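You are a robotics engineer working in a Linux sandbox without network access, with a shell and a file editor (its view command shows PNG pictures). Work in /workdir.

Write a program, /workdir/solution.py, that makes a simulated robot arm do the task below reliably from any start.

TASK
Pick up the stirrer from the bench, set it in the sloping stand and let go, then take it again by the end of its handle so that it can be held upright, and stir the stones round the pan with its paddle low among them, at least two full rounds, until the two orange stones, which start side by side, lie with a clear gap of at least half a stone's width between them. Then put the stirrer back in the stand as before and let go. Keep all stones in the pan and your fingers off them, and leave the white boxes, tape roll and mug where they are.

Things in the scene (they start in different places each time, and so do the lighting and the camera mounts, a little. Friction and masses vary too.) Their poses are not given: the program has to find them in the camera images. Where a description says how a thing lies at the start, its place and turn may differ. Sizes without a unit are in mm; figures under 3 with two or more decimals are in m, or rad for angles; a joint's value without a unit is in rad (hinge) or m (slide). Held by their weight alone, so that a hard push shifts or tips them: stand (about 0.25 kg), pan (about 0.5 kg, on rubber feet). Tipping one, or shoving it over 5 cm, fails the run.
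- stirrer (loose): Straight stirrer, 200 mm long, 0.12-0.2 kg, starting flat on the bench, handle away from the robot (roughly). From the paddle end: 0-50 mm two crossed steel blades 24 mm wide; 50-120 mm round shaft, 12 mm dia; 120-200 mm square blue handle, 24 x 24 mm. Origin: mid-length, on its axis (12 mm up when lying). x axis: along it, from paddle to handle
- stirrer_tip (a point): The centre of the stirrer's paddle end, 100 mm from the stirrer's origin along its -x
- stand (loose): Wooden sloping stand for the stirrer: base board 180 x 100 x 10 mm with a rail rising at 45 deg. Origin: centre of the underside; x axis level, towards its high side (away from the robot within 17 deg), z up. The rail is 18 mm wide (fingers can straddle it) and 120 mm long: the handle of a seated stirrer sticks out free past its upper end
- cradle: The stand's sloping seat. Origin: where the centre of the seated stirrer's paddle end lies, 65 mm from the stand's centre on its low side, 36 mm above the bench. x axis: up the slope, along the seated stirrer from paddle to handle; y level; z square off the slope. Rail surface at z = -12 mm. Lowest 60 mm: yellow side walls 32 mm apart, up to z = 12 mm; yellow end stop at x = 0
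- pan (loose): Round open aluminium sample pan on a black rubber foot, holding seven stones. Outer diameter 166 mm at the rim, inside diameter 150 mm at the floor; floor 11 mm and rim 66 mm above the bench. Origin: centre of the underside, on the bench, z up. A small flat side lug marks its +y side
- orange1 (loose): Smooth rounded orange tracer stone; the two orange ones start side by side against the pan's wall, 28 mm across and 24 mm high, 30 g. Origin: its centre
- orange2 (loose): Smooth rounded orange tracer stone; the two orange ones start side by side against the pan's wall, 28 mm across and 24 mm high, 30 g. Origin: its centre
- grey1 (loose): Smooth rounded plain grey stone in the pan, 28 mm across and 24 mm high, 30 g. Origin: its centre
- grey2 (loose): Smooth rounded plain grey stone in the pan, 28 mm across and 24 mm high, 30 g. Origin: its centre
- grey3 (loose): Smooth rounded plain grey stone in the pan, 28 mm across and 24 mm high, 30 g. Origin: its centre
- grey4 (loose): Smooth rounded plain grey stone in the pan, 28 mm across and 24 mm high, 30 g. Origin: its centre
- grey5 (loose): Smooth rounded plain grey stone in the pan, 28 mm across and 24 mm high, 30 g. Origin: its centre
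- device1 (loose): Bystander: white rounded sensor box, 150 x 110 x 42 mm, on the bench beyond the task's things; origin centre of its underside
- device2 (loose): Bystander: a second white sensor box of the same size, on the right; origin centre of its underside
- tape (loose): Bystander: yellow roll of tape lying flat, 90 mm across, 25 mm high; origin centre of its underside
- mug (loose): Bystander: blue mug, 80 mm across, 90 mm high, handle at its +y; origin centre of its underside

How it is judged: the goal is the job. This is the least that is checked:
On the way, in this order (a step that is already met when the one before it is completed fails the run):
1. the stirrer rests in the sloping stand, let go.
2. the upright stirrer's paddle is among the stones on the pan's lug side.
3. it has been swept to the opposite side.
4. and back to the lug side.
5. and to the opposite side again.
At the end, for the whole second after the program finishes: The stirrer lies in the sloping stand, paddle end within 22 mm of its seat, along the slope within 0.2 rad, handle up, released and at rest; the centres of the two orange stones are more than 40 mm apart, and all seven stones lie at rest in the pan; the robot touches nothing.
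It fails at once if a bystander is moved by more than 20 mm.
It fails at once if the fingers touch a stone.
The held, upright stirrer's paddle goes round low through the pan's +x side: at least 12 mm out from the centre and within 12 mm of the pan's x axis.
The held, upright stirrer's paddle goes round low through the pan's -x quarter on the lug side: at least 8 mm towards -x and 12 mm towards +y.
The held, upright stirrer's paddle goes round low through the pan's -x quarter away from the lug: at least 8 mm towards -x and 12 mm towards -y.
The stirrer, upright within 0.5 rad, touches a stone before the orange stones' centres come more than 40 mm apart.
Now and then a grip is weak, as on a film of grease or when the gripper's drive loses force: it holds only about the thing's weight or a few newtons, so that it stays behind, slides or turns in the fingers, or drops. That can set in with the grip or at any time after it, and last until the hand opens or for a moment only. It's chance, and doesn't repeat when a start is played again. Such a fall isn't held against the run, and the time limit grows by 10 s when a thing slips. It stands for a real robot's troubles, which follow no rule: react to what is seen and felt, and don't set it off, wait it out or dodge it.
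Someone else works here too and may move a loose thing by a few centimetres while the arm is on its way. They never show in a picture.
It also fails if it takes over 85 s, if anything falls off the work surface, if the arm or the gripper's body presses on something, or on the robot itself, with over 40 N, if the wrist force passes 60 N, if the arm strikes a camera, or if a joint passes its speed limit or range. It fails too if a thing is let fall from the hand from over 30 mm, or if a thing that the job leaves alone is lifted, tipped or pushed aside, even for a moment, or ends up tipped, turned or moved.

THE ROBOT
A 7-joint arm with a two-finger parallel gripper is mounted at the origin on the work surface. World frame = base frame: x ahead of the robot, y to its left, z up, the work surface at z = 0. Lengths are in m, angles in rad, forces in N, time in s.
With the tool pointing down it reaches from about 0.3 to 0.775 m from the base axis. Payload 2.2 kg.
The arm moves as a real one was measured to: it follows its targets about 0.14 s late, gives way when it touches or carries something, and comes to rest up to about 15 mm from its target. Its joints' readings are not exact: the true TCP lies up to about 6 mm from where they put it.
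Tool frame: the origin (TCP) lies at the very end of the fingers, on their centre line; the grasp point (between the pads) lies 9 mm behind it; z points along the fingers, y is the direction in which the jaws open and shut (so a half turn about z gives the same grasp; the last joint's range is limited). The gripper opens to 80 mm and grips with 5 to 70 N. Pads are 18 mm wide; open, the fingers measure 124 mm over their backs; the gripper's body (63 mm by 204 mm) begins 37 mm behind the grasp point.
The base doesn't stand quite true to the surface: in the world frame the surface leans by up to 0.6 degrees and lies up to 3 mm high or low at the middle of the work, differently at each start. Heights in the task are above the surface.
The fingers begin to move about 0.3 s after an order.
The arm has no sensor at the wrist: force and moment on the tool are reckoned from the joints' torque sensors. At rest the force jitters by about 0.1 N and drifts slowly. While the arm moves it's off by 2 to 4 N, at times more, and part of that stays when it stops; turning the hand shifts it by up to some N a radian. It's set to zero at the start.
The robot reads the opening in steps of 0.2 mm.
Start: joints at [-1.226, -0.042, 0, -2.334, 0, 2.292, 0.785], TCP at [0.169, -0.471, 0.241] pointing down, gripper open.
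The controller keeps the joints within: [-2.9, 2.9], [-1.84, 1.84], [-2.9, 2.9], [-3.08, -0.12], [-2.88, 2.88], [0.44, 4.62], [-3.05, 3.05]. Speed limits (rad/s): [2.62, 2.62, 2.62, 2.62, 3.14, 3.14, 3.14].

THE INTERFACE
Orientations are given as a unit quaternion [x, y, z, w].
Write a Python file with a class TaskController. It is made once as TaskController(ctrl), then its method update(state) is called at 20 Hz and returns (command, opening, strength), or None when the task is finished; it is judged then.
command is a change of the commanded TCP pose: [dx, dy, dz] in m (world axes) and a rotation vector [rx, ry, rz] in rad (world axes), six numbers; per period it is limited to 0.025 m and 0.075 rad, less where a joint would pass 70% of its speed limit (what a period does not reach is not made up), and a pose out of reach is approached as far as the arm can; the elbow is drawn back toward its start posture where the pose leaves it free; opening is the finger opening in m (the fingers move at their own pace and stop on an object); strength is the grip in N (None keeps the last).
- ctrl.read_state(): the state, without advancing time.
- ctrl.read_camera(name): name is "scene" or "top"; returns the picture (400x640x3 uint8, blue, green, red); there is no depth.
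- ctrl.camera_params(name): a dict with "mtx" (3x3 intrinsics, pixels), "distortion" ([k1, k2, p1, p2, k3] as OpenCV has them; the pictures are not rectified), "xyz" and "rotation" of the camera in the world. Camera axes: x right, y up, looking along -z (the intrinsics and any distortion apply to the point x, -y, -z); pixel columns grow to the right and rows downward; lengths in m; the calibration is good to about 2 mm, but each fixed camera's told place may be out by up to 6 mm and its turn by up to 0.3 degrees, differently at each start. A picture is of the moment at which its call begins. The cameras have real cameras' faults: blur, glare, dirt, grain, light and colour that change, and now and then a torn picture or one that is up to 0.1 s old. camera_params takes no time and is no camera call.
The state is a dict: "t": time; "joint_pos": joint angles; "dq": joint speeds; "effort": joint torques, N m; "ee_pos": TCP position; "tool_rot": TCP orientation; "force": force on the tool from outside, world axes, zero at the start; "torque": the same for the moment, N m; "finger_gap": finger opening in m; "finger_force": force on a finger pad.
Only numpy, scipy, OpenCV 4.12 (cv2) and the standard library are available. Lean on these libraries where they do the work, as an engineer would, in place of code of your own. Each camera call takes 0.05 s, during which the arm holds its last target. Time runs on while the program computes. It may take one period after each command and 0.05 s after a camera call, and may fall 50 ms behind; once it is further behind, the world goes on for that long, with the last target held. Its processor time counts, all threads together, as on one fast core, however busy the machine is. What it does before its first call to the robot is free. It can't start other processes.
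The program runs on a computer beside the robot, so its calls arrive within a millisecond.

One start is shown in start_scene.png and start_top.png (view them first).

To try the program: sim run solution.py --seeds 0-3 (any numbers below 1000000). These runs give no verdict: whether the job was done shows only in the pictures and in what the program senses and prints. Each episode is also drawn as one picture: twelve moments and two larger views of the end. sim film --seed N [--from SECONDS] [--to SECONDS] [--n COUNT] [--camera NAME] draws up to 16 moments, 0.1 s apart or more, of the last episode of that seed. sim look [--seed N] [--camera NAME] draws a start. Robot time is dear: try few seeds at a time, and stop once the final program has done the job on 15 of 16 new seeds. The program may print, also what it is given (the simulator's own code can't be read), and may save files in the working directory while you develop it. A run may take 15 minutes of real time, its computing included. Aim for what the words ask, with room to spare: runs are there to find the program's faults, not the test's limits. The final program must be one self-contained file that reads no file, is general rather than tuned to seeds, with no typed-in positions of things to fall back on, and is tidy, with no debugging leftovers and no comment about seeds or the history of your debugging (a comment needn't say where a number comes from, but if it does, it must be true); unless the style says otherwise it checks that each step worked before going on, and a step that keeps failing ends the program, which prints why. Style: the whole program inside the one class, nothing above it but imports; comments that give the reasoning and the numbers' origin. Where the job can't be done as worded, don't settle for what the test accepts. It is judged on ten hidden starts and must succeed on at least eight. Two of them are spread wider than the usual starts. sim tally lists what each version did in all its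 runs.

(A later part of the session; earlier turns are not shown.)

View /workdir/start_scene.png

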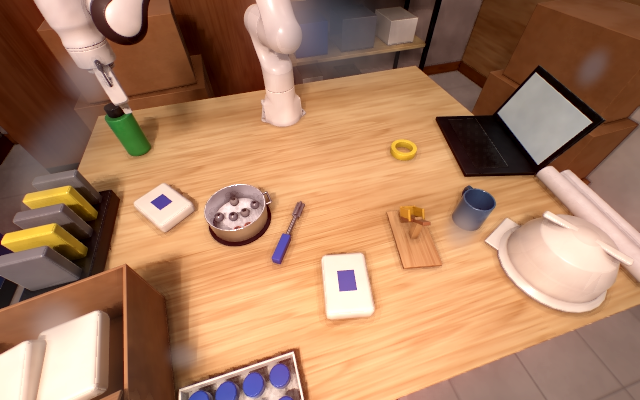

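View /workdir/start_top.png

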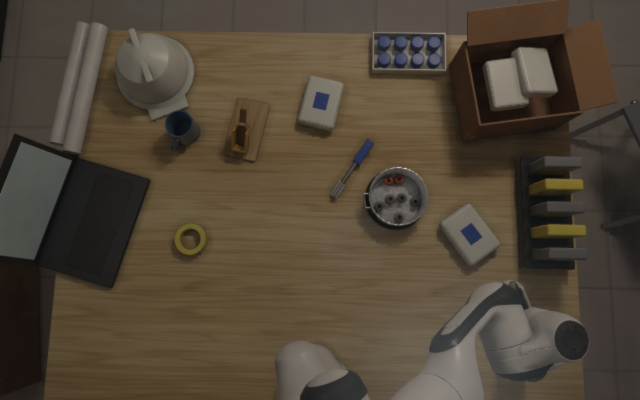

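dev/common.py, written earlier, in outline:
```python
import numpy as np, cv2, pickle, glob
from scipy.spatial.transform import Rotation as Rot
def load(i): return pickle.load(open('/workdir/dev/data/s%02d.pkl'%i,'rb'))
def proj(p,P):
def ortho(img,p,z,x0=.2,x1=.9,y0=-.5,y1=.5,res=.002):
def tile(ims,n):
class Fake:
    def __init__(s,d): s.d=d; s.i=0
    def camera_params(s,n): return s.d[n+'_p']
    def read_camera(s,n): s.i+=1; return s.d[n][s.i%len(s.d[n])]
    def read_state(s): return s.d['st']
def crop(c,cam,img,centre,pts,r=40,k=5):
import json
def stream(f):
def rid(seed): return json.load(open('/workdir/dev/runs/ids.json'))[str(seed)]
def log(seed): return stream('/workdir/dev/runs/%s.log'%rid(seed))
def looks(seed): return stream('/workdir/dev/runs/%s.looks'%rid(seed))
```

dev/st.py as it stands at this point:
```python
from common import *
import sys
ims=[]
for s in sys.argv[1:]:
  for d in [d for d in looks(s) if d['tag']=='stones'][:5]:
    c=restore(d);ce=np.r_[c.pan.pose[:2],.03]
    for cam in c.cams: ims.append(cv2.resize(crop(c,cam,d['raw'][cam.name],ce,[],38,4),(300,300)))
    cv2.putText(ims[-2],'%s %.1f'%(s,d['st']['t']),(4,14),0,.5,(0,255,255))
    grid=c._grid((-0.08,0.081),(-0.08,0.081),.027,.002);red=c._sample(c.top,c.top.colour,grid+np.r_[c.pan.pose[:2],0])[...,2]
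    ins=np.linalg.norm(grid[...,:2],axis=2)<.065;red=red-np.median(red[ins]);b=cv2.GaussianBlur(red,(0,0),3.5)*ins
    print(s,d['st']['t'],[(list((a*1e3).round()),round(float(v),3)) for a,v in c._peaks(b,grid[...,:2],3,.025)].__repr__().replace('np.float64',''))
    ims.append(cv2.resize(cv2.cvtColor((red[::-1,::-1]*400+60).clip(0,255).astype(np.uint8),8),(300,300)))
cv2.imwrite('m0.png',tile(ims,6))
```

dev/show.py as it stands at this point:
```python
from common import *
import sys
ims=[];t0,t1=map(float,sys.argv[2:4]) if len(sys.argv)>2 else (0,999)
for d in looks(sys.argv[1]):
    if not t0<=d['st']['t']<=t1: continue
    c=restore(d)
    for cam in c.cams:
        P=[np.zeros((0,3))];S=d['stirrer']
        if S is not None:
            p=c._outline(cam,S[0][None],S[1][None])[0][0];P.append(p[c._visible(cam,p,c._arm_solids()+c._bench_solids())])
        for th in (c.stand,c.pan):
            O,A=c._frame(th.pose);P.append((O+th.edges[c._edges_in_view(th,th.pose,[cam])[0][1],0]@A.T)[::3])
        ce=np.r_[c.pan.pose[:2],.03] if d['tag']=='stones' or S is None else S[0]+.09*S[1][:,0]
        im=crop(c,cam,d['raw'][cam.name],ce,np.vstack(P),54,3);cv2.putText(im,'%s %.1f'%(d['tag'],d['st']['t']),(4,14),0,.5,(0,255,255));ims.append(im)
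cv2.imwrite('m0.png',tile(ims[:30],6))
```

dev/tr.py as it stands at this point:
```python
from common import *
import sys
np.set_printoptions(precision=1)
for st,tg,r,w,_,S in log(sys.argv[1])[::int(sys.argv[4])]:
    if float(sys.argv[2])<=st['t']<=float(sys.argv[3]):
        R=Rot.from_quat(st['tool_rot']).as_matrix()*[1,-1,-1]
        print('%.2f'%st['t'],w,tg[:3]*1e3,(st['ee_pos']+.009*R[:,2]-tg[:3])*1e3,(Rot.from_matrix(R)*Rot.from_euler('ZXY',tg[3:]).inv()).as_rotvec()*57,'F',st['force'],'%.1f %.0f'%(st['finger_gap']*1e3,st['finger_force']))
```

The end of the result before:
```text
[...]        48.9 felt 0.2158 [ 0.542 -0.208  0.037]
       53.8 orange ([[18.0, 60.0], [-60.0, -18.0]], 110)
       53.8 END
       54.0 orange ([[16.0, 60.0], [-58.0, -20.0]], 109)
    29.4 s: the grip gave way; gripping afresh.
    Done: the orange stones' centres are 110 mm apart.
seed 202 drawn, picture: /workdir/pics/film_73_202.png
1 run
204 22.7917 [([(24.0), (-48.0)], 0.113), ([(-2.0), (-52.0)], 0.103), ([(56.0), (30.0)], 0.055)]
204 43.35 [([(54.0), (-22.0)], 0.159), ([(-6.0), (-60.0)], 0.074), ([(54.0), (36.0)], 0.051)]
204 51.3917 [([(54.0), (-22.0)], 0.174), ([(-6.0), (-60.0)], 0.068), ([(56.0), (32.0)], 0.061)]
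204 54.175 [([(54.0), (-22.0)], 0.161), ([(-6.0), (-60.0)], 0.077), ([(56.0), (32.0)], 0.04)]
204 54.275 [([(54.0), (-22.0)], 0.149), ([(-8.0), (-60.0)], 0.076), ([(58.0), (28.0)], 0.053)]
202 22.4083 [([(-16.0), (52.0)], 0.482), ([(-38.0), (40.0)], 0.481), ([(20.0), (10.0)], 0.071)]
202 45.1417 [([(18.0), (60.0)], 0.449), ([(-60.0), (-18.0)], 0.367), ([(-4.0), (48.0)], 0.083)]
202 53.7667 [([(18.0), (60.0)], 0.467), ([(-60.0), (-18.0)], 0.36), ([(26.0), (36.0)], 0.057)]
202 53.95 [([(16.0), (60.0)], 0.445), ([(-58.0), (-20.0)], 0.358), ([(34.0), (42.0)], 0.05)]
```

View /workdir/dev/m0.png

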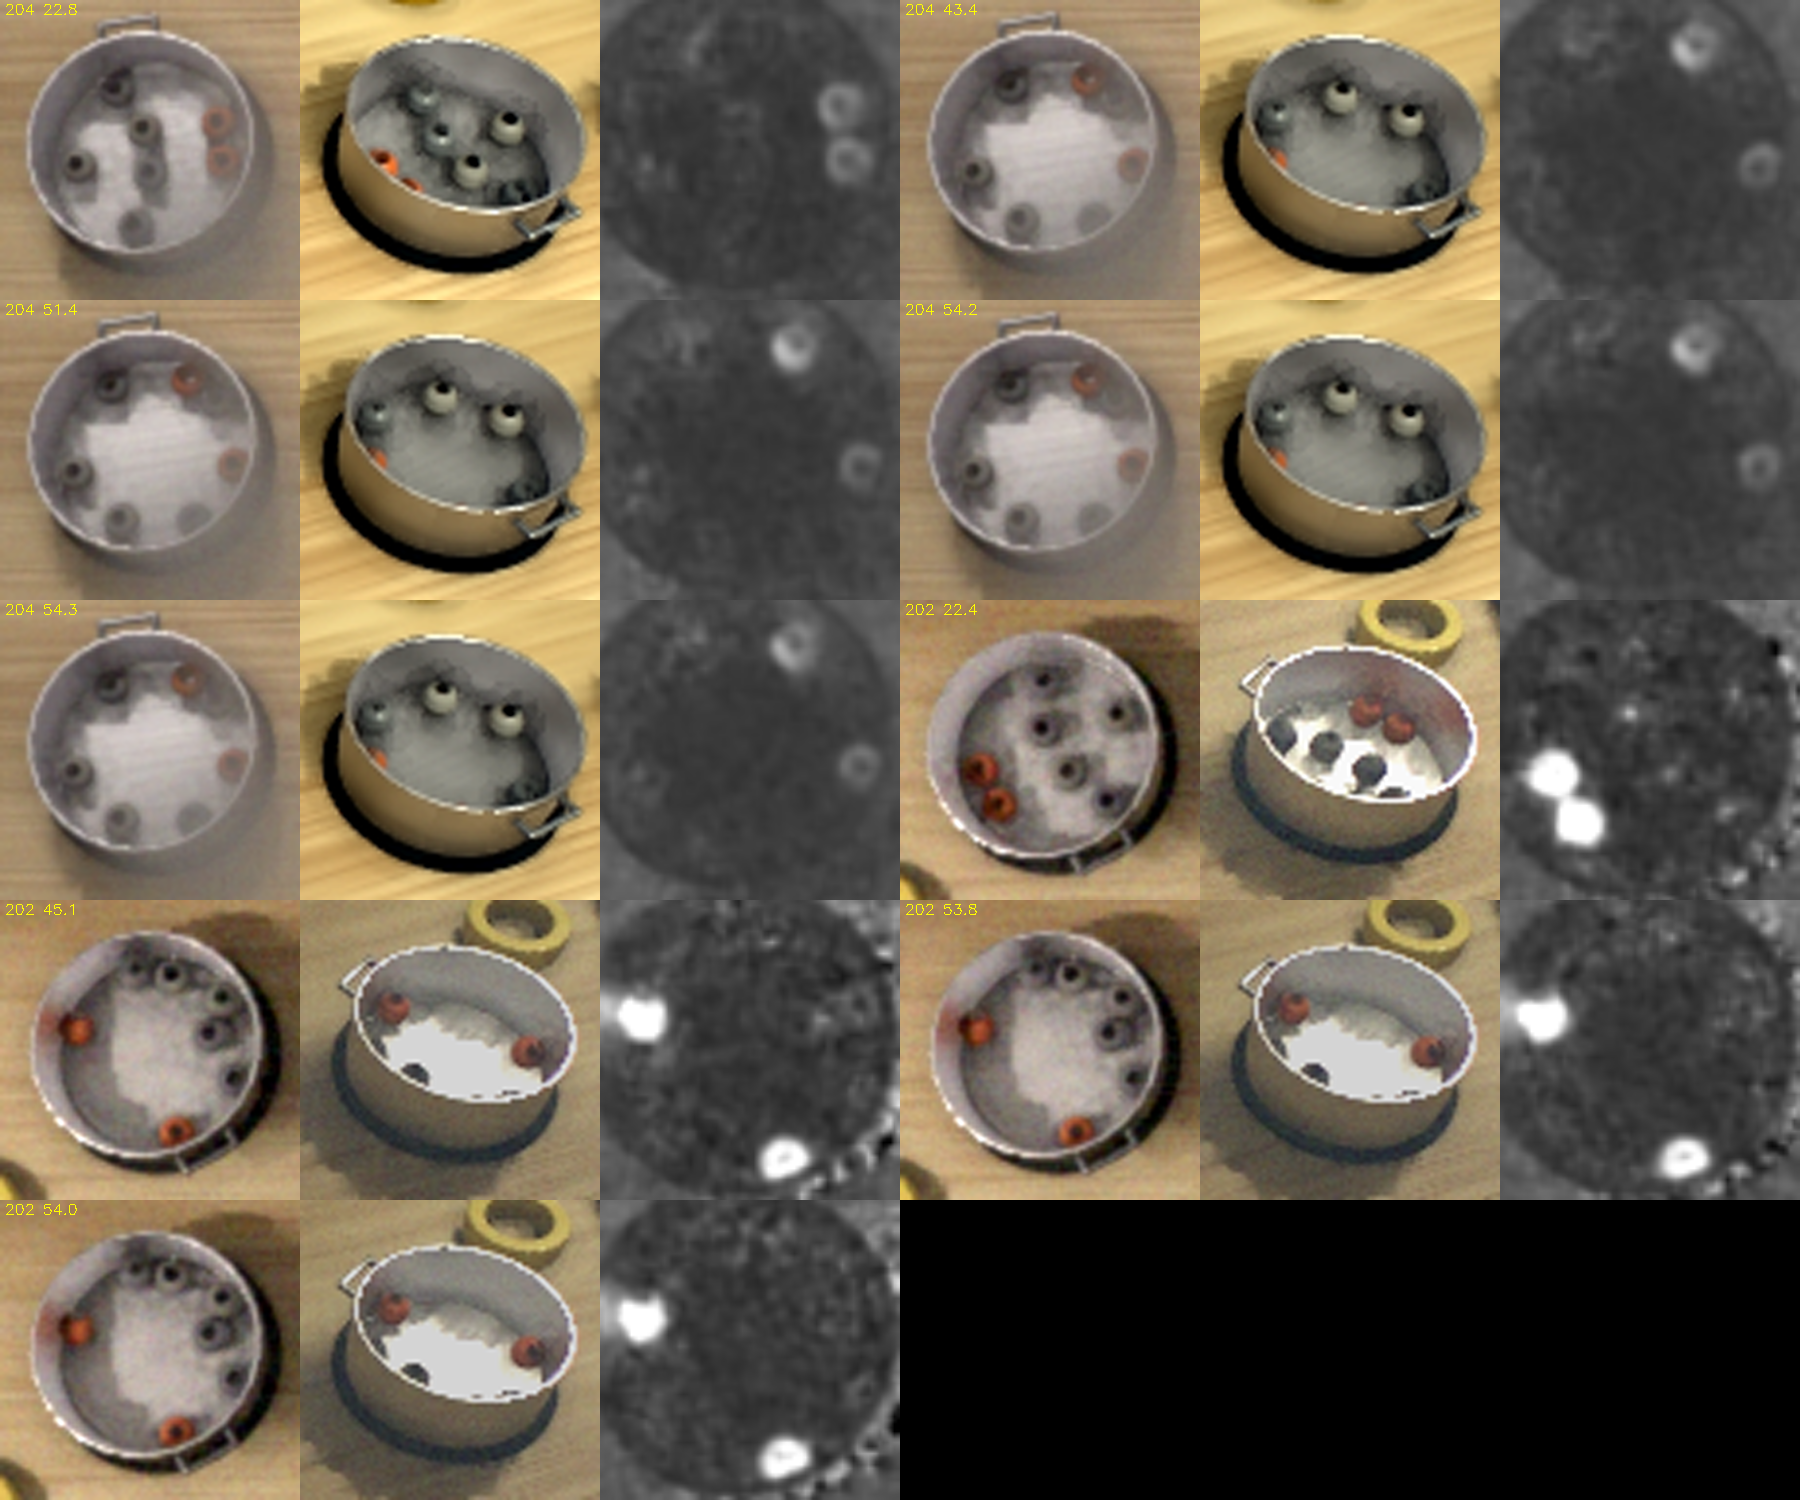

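```bash
cd /workdir/dev; export OMP_NUM_THREADS=1; grep -A12 "22.4 orange" o1.txt | cut -c1-150; python3 - <<'E'
from common import *
import shutil,os
for s,i in json.load(open('runs/ids.json')).items():
    if int(s)>107: shutil.copy('runs/%s.looks'%i,'keep2/%03d.lk'%int(s))
E
cat > t9.py <<'E'
from common import *
np.set_printoptions(precision=2)
for f in sorted(glob.glob('keep2/*.lk')):
  for d in [d for d in stream(f) if d['tag']=='stones'][:3]:
    c=restore(d)
    grid=c._grid((-0.08,0.081),(-0.08,0.081),.027,.002);P=grid+np.r_[c.pan.pose[:2],0];ins=np.linalg.norm(grid[...,:2],axis=2)<.065
    if c._visible(c.top,P[ins][::7],c._arm_solids()).mean()<.95: continue
    red=c._sample(c.top,c.top.colour,P)[...,2];A=cv2.GaussianBlur(red-np.median(red[ins]),(0,0),3.5)
    l,b,r=cv2.split(c._sample(c.top,c.top.fine,P))
    r1=r-np.polyval(np.polyfit(l[ins],r[ins],1),l)
    low=ins&(r1<np.percentile(r1[ins],85));r2=r-np.polyval(np.polyfit(l[low],r[low],1),l)
    s='%s %4.0f'%(f[6:9],d['st']['t']);ref=None
    for M in (A,c._blobs(red,3.5),c._blobs(r,3.5),c._blobs(r1,3.5),c._blobs(r2,3.5),cv2.GaussianBlur(r1,(0,0),3.5)):
        p=c._peaks(M*ins,grid[...,:2],3,.025);D=np.linalg.norm(p[0][0]-p[1][0])
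        s+=' | %3.0f %.3f %4.1f'%(D*1e3,p[1][1],p[1][1]/p[2][1])
    print(s)
E
python3 t9.py
```

View /workdir/pics/film_71_206.png

```text
       22.4 orange ([[-16.0, 52.0], [-38.0, 40.0]], 25)
       25.4 hold drift [1.4 1.5 0.7] slips 2 pt [179.    0.   -1.2] ang 1.412 0.006 fits [0.30/33, 0.32/66, 0.40/32] off [ 1.6 -1.6 -3.3]
       26.3 hold drift [ 0.5 -1.3  1.1] slips 3 pt [179.1   0.    6.3] ang 1.249 -0.001 fits [0.38/32, 0.37/72, 0.55/35] off [ 1.6 -1.6 -3.3]
       27.3 hold drift [-1.3 -0.4  0.2] slips 3 pt [179.1   0.    6.3] ang 1.251 0.004 fits [0.53/33, 0.32/69, 0.53/33] off [ 1.6 -1.6 -3.3]
       29.4 felt 0.1908 [0.517 0.315 0.012]
       29.4 INJ regrip 
       30.1 INJ regripped 69.97230291366577 0.023327999999999998
       33.4 hold drift [-1.9  1.  -0.2] slips 0 pt [179.1   0.    6.3] ang 1.246 -0.004 fits [0.57/33, 0.35/67, 0.57/33] off [ 1.6 -1.6 -3.3]
       35.6 hold drift [-1.1  0.4 -1. ] slips 0 pt [179.1   0.    6.3] ang 1.250 -0.015 fits [0.53/32, 0.36/68, 0.53/32] off [ 1.6 -1.6 -3.3]
       37.8 hold drift [-1.7  1.  -0.6] slips 0 pt [179.1   0.    6.3] ang 1.258 -0.023 fits [0.59/28, 0.47/67, 0.59/29] off [ 1.6 -1.6 -3.3]
       37.8 MOVED pan [-2.8 -4.   0. ]
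       40.0 hold drift [-2.1  1.2  0.2] slips 0 pt [179.1   0.    6.3] ang 1.258 -0.019 fits [0.58/31, 0.46/66, 0.58/31] off [ 1.6 -1.6 -3.3]
       42.2 hold drift [-1.9  0.5 -0. ] slips 0 pt [179.1   0.    6.3] ang 1.256 -0.027 fits [0.55/32, 0.38/67, 0.55/32] off [ 1.6 -1.6 -3.3]
000   23 |  26 0.298  4.9 |  32 0.139  9.4 |  30 0.123  4.8 |  28 0.108  6.3 |  30 0.115 37.2 |  26 0.190 20.4
000   51 | 120 0.215  3.4 | 120 0.119 13.5 | 118 0.114  7.4 | 118 0.110 22.3 | 118 0.111 51.7 | 118 0.165 13.4
001   23 |  28 0.343  4.7 |  32 0.200  7.6 |  31 0.185  5.0 |  31 0.172 10.7 |  31 0.177 47.3 |  29 0.252 37.5
001   49 |  25 0.204  1.0 | 127 0.060  1.2 |  27 0.058  1.4 |  25 0.071  7.3 |  25 0.071  8.3 |  25 0.175  2.4
002   22 |  28 0.414  8.8 |  29 0.229  7.5 |  30 0.174  4.1 |  32 0.140  7.5 |  32 0.149  7.6 |  29 0.240 11.6
003   48 |  25 0.402 10.3 |  29 0.221 13.1 |  29 0.210  6.6 |  30 0.200 28.8 |  30 0.202 27.0 |  28 0.326  inf
003   69 |  83 0.420  8.8 |  81 0.258 12.5 |  81 0.208  6.9 |  80 0.190 53.5 |  80 0.192 54.2 |  83 0.293 13.7
003   77 |  83 0.416  8.5 |  81 0.256 11.3 |  81 0.208  6.5 |  80 0.190 52.9 |  80 0.192 32.9 |  83 0.292 11.2
004   26 |  30 0.440  5.3 |  31 0.254  8.9 |  31 0.184  5.1 |  32 0.132  4.7 |  32 0.158 29.2 |  28 0.220  7.9
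005   23 |  26 0.439  6.7 |  30 0.227  8.0 |  27 0.213  4.9 |  28 0.208 12.7 |  28 0.209 24.2 |  26 0.330 377.8
005   43 |  82 0.354  4.9 |  78 0.195  8.7 |  76 0.167  5.2 |  74 0.138  5.3 |  76 0.148  7.1 |  76 0.192  7.6
005   50 |  82 0.353  5.0 |  78 0.193  8.6 |  77 0.165  5.1 |  74 0.135  5.0 |  76 0.146  6.8 |  76 0.189  7.0
006   22 |  30 0.392  4.4 |  31 0.217  3.5 |  31 0.211  3.5 |  30 0.201  8.5 |  31 0.204  6.3 |  30 0.318 25.2
006   42 |  97 0.336  4.6 |  95 0.208  4.7 |  92 0.182  3.7 |  92 0.152  9.8 |  92 0.162  9.2 |  92 0.224 17.9
006   49 |  96 0.356  4.3 |  95 0.226  4.5 |  91 0.195  3.6 |  91 0.164 10.5 |  92 0.172  9.4 |  92 0.235 24.2
007   29 |  25 0.402  5.3 |  27 0.200  4.2 |  30 0.183  3.7 |  29 0.146  6.2 |  29 0.159 12.8 |  26 0.263  7.0
007   50 |  67 0.378  3.7 |  68 0.226  4.5 |  67 0.188  4.0 |  63 0.131  8.2 |  64 0.147 10.5 |  64 0.200  5.9
007   58 |  67 0.375  3.8 |  68 0.224  4.6 |  67 0.188  4.0 |  63 0.131  7.8 |  66 0.147 10.7 |  64 0.200  5.9
008   48 |  25 0.426  6.0 |  27 0.231  4.7 |  27 0.220  3.4 |  26 0.171  7.0 |  26 0.194  8.4 |  26 0.275 14.4
008   68 |  97 0.391  5.2 |  97 0.255  6.7 |  95 0.204  3.7 |  96 0.128 10.8 |  97 0.156  8.3 |  97 0.201 10.8
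008   76 |  99 0.392  4.8 |  96 0.253  6.1 |  96 0.200  3.6 |  98 0.132 10.2 |  98 0.153  7.8 |  98 0.202 19.1
009   23 |  31 0.321  9.6 |  35 0.177 15.1 |  34 0.145  7.1 |  36 0.119  3.8 |  34 0.135 11.6 |  31 0.199  9.4
009   47 |  93 0.293  4.6 |  93 0.187 11.3 |  90 0.140  7.2 |  92 0.117  7.9 |  92 0.128 13.9 |  92 0.172  6.8
009   57 |  93 0.319  6.0 |  93 0.206 19.9 |  89 0.146  8.1 |  91 0.123  7.0 |  91 0.136 18.0 |  91 0.184  9.6
010   23 |  28 0.384 12.3 |  30 0.207  9.1 |  32 0.160  3.8 |  30 0.111  4.0 |  30 0.136 30.0 |  27 0.196  8.7
010   48 |  82 0.350  5.5 |  81 0.223 14.3 |  81 0.168  5.9 |  80 0.120  5.6 |  80 0.143 44.0 |  81 0.173  6.7
010   57 |  82 0.355  5.5 |  81 0.220 11.9 |  81 0.176  5.9 |  83 0.133  6.5 |  80 0.152 37.8 |  82 0.196  7.5
011   23 |  25 0.209  5.9 |  30 0.112 53.8 |  30 0.104  7.8 |  27 0.085  6.2 |  30 0.096 50.4 |  25 0.149 38.4
011   53 |  58 0.145  5.8 |  58 0.092 50.6 |  58 0.086 11.1 |  58 0.077 14.5 |  56 0.081 55.5 |  58 0.109 15.3
012   22 |  25 0.381 10.2 |  29 0.209  8.7 |  27 0.151  3.8 |  28 0.091  2.9 |  27 0.121 15.9 |  26 0.162  7.5
012   48 |  25 0.380  9.5 |  29 0.211 10.6 |  27 0.149  3.7 |  28 0.087  2.8 |  27 0.118 20.5 |  26 0.158  6.6
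012   69 |  26 0.391  6.2 |  30 0.203  8.9 |  30 0.144  3.9 |  27 0.100  3.9 |  27 0.121 47.9 |  27 0.182  9.3
013   22 |  26 0.344  7.2 |  30 0.195  4.3 |  32 0.181  3.0 |  32 0.142  6.8 |  32 0.152  9.0 |  28 0.238 10.0
013   42 |  81 0.308  4.7 |  79 0.193  6.6 |  79 0.166  3.3 |  77 0.127  7.8 |  77 0.138 11.6 |  77 0.186 18.2
013   45 |  83 0.305  4.4 |  81 0.194  6.0 |  81 0.168  3.4 |  79 0.128  8.0 |  79 0.137 13.6 |  79 0.180  8.3
014   24 |  27 0.416  7.6 |  29 0.231  6.4 |  29 0.184  3.8 |  31 0.147  6.0 |  29 0.162  8.0 |  27 0.255 11.2
014   70 |  76 0.353  7.3 |  76 0.225  8.4 |  74 0.183  5.6 |  76 0.145  6.4 |  76 0.161  7.1 |  76 0.213  9.8
014   77 |  76 0.359  7.1 |  76 0.228  8.0 |  74 0.184  5.7 |  76 0.144  6.0 |  74 0.160  6.8 |  76 0.212 10.6
101   22 |  25 0.390  6.1 |  31 0.215 12.8 |  30 0.186  6.2 |  31 0.163  6.8 |  30 0.174 424.5 |  27 0.261 26.0
101   41 |  79 0.381  6.0 |  79 0.220 10.8 |  76 0.160  6.1 |  74 0.114  5.6 |  75 0.134 28.7 |  75 0.171 13.8
101   53 |  79 0.405  4.9 |  78 0.234  9.0 |  76 0.164  6.0 |  72 0.120  6.1 |  75 0.138 36.6 |  75 0.192 15.0
104   21 |  26 0.437  4.5 |  28 0.245  7.0 |  30 0.194  4.8 |  29 0.144  6.1 |  29 0.165 53.9 |  26 0.246 21.3
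104   40 |  78 0.433  3.8 |  76 0.263  9.2 |  76 0.192  4.1 |  74 0.147 11.2 |  74 0.163 51.8 |  74 0.223 15.6
104   55 |  78 0.421  5.6 |  76 0.254 11.4 |  76 0.195  4.8 |  74 0.159 11.8 |  74 0.171 27.8 |  74 0.243 12.8
105   22 |  28 0.327  6.2 |  31 0.178  5.7 |  31 0.145  3.0 |  29 0.114  5.6 |  31 0.124 38.9 |  26 0.177 12.1
105   43 | 107 0.370  4.1 | 103 0.219  5.2 | 103 0.176  4.3 | 100 0.151  6.7 | 102 0.158 26.4 | 102 0.220 10.6
105   50 | 107 0.370  4.2 | 103 0.219  5.6 | 103 0.178  4.1 | 100 0.153  6.9 | 100 0.159 31.9 | 102 0.219 10.7
107   23 |  26 0.390  8.5 |  30 0.208  7.2 |  28 0.156  4.3 |  26 0.103  3.3 |  28 0.134 12.7 |  26 0.182 10.4
107   43 |  76 0.263  4.8 |  76 0.165  6.4 |  72 0.134  3.8 |  74 0.105  5.5 |  74 0.119  8.6 |  72 0.131 13.3
107   51 |  76 0.257  4.8 |  74 0.162  6.5 |  72 0.131  4.1 |  74 0.102  5.0 |  74 0.116  7.7 |  72 0.129 12.7
108   23 |  28 0.303  3.2 |  30 0.176  3.0 |  31 0.169  2.2 |  31 0.108  5.0 |  33 0.120 14.1 |  27 0.180 24.2
108   43 |  72 0.340  2.8 |  72 0.207  3.2 |  72 0.188  2.5 |  76 0.136  8.2 |  76 0.146 28.2 |  76 0.214  9.0
108   51 |  73 0.300  3.1 |  72 0.184  3.8 |  72 0.171  2.6 |  76 0.124  8.0 |  73 0.133 26.8 |  76 0.194  8.9
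109   22 |  28 0.374  4.6 |  32 0.215  5.8 |  32 0.177  3.5 |  32 0.140  7.1 |  30 0.152 39.5 |  30 0.221 16.8
109   41 |  75 0.379  3.8 |  75 0.230  4.5 |  75 0.196  3.4 |  75 0.166 13.0 |  75 0.175 44.4 |  75 0.243 15.4
109   50 |  75 0.381  4.0 |  73 0.232  4.9 |  75 0.198  3.4 |  75 0.167 13.7 |  75 0.175 49.7 |  75 0.244 15.2
110   31 |  25 0.427  5.3 |  31 0.215  4.6 |  30 0.160  2.6 |  26 0.096  3.4 |  27 0.123 20.8 |  26 0.178  8.1
110   51 |  83 0.356  1.7 |  83 0.199  4.5 |  79 0.152  2.9 |  83 0.079  3.0 |  83 0.100 12.9 |  83 0.137  5.4
110   60 |  83 0.337  1.9 |  83 0.192  5.3 |  79 0.150  2.7 |  82 0.078  3.4 |  82 0.099 17.4 |  83 0.133  7.7
111   23 |  27 0.507  5.6 |  31 0.262  4.8 |  26 0.182  3.4 |  26 0.124  4.5 |  28 0.148 32.8 |  26 0.239 10.8
111   43 |  70 0.419  3.1 |  68 0.248  4.4 |  64 0.186  3.6 |  64 0.159 11.9 |  64 0.166 25.8 |  66 0.227 14.2
111   51 |  70 0.424  3.3 |  70 0.253  5.3 |  64 0.186  4.0 |  66 0.159 13.8 |  64 0.167 40.3 |  66 0.227 14.7
202   22 |  25 0.481  6.8 |  30 0.279  5.2 |  27 0.184  3.9 |  29 0.130  3.0 |  29 0.153  8.6 |  25 0.207  3.9
202   45 | 110 0.367  4.4 | 106 0.240  6.4 | 105 0.183  4.1 | 103 0.149  8.1 | 103 0.161 14.4 | 103 0.207 15.2
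202   54 | 110 0.360  6.4 | 106 0.236  8.1 | 105 0.179  5.6 | 103 0.144  5.7 | 103 0.157 16.6 | 103 0.200  7.5
204   23 |  26 0.103  1.9 |  28 0.053  1.9 |  28 0.054  1.7 |  31 0.037  4.1 |  30 0.039  5.2 |  28 0.070  9.7
204   43 |  71 0.074  1.5 |  71 0.042  2.2 |  69 0.044  1.9 |  69 0.031  2.6 |  68 0.033  6.0 |  70 0.052  3.7
204   51 |  71 0.068  1.1 |  68 0.038  1.6 |  68 0.040  1.6 |  66 0.027  2.3 |  67 0.029  5.5 |  66 0.046  3.2
/workdir/dev/t9.py:15: RuntimeWarning: divide by zero encountered in scalar divide
  s+=' | %3.0f %.3f %4.1f'%(D*1e3,p[1][1],p[1][1]/p[2][1])
```

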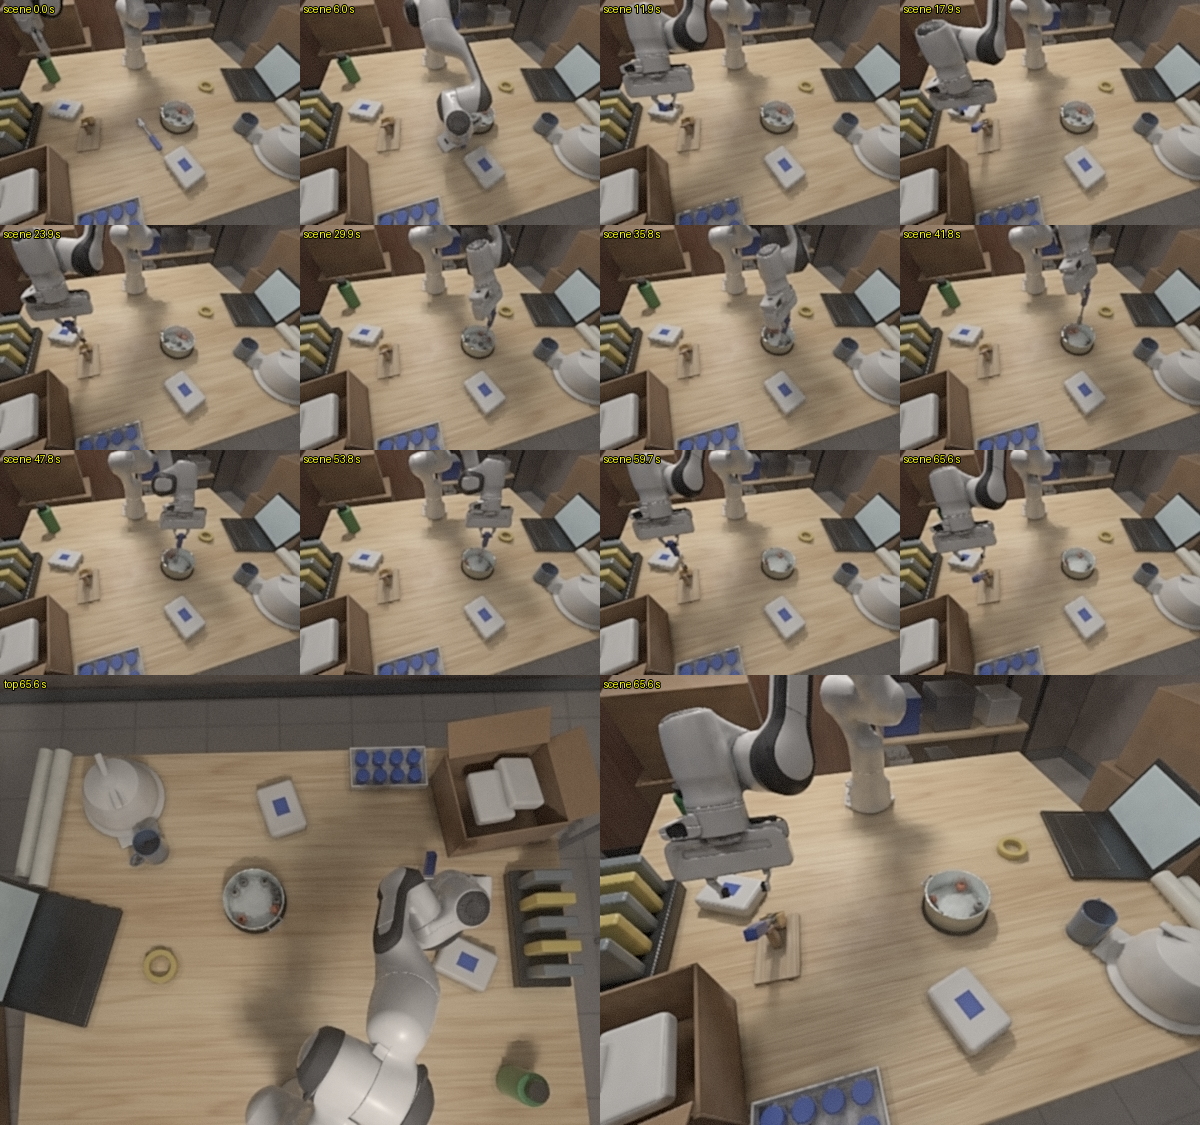

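```bash
cd /workdir/dev; export OMP_NUM_THREADS=1; python3 st.py 1; cp m0.png m1.png; python3 show.py 202 16 34; grep -B4 "22.4 orange" o1.txt | cut -c1-150; python3 tr.py 202 20.4 25 5; python3 -c "
import cv2,numpy as np
a=cv2.imread('m0.png');b=cv2.imread('m1.png');cv2.imwrite('m0.png',np.vstack([a,cv2.resize(b,(a.shape[1],b.shape[0]))]))"
```

View /workdir/dev/m0.png

```text
1 23.2333 [([(36.0), (-40.0)], 0.369), ([(50.0), (-16.0)], 0.343), ([(-46.0), (30.0)], 0.073)]
1 40.6833 [([(8.0), (64.0)], 0.125), ([(32.0), (56.0)], 0.095), ([(-18.0), (62.0)], 0.082)]
1 48.7333 [([(54.0), (-36.0)], 0.225), ([(36.0), (-54.0)], 0.204), ([(-54.0), (36.0)], 0.197)]
       16.9 seated True [-0.8  6.1 -3.5] [ 0.217  0.005 -0.017] [0.68/37]
       16.9 seated True [-0.8  6.1 -3.5] [ 0.217  0.005 -0.017] [0.68/37]
       16.9 grasp [ 0.66  -0.197  0.161  0.045  0.     0.371] 0.182 ang 1.15 0.06 cost 0.0 [0.68/37]
       22.4 hold drift [-0.8  0.7  1.6] slips 1 pt [199.1   0.  -13.2] ang 1.342 0.005 fits [0.59/23, 0.44/63, 0.63/26] off [ 1.6 -1.6 -3.3]
       22.4 orange ([[-16.0, 52.0], [-38.0, 40.0]], 25)
20.61 pick/fingers/wait [ 658.1 -195.6  164.2] [ 0.7 -1.5 -0.3] [-0.6  0.1  0.2] F [-1.1 -0.4 -0. ] 26.6 65
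20.86 pick/lift/move [ 658.1 -195.6  168.5] [ 0.9 -0.2 -3.8] [ 0.  -0.1  0.1] F [-1.8 -0.8 -1. ] 26.6 65
21.11 pick/lift/move [ 651.6 -196.   195.5] [  7.3  -0.1 -21.8] [-0.2  2.1  0.1] F [-1.7 -0.1 -3.2] 23.8 29
21.36 pick/lift/move [ 631.6 -197.2  209.9] [24.9 -1.6 -8.8] [-0.6  5.4  0.2] F [-0.6  0.8 -1.4] 23.8 28
21.61 pick/lift/move [ 605.4 -198.8  225.6] [ 29.3  -3.2 -12. ] [-0.5  6.9  0.2] F [-1.  -0.3 -2.9] 23.8 28
21.86 pick/lift/move [ 580.7 -200.3  240.3] [24.5 -2.3 -8.4] [-0.4  5.9  0.3] F [-0.4 -0.2 -2.3] 23.8 28
22.11 pick/lift/settle [ 578.1 -200.4  241.8] [-0.3 -1.4  2.5] [-0.4  0.5  0.3] F [-1.6 -0.3 -2.2] 23.3 70
22.64 stir/stir_spell/dip/travel/move [ 578.1 -200.4  244.7] [-1.8 -1.5 -4. ] [0.  0.3 0. ] F [-2.   0.5 -2. ] 23.3 70
22.89 stir/stir_spell/dip/travel/move [ 577.9 -199.2  295.3] [  0.2  -0.1 -44.5] [0.  0.3 0.3] F [-2.4 -1.  -5.4] 23.3 70
23.14 stir/stir_spell/dip/travel/move [ 573.6 -158.2  343.5] [  5.7 -35.1 -28.4] [-0.   0.3 -1.4] F [-0.8 -1.7 -1.3] 23.3 70
23.39 stir/stir_spell/dip/travel/move [564.4 -71.1 346.2] [ 10.3 -62.4   2.2] [ 0.1  0.3 -3. ] F [-0.9 -2.4 -1.7] 23.3 70
23.64 stir/stir_spell/dip/travel/move [554.9  18.4 346.5] [  8.7 -61.3   0.9] [-0.1  0.7 -3. ] F [-2.  -1.6 -1.8] 23.3 70
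23.89 stir/stir_spell/dip/travel/move [545.4 107.9 346.8] [  6.6 -60.6  -0.5] [-0.3  0.7 -3. ] F [-2.6 -1.3 -3.7] 23.3 70
24.14 stir/stir_spell/dip/travel/move [535.9 197.4 347.1] [  5.  -61.7  -0.1] [-0.2  0.6 -3.1] F [-1.5 -1.9 -2.9] 23.3 70
24.39 stir/stir_spell/dip/travel/move [526.8 283.6 344.1] [  3.6 -60.    4.1] [-0.3  0.3 -2.9] F [-1.5 -2.2 -1.9] 23.3 70
24.64 stir/stir_spell/dip/travel/move [522.9 320.4 304.2] [ -1.7 -18.9  33.8] [-0.2 -0.1 -0.8] F [-0.6  0.7 -0.3] 23.3 70
24.89 stir/stir_spell/dip/travel/move [522.8 321.1 288.5] [0.  1.  4.9] [-0.   0.1  0.3] F [-1.6 -0.6 -3.4] 23.3 70
```

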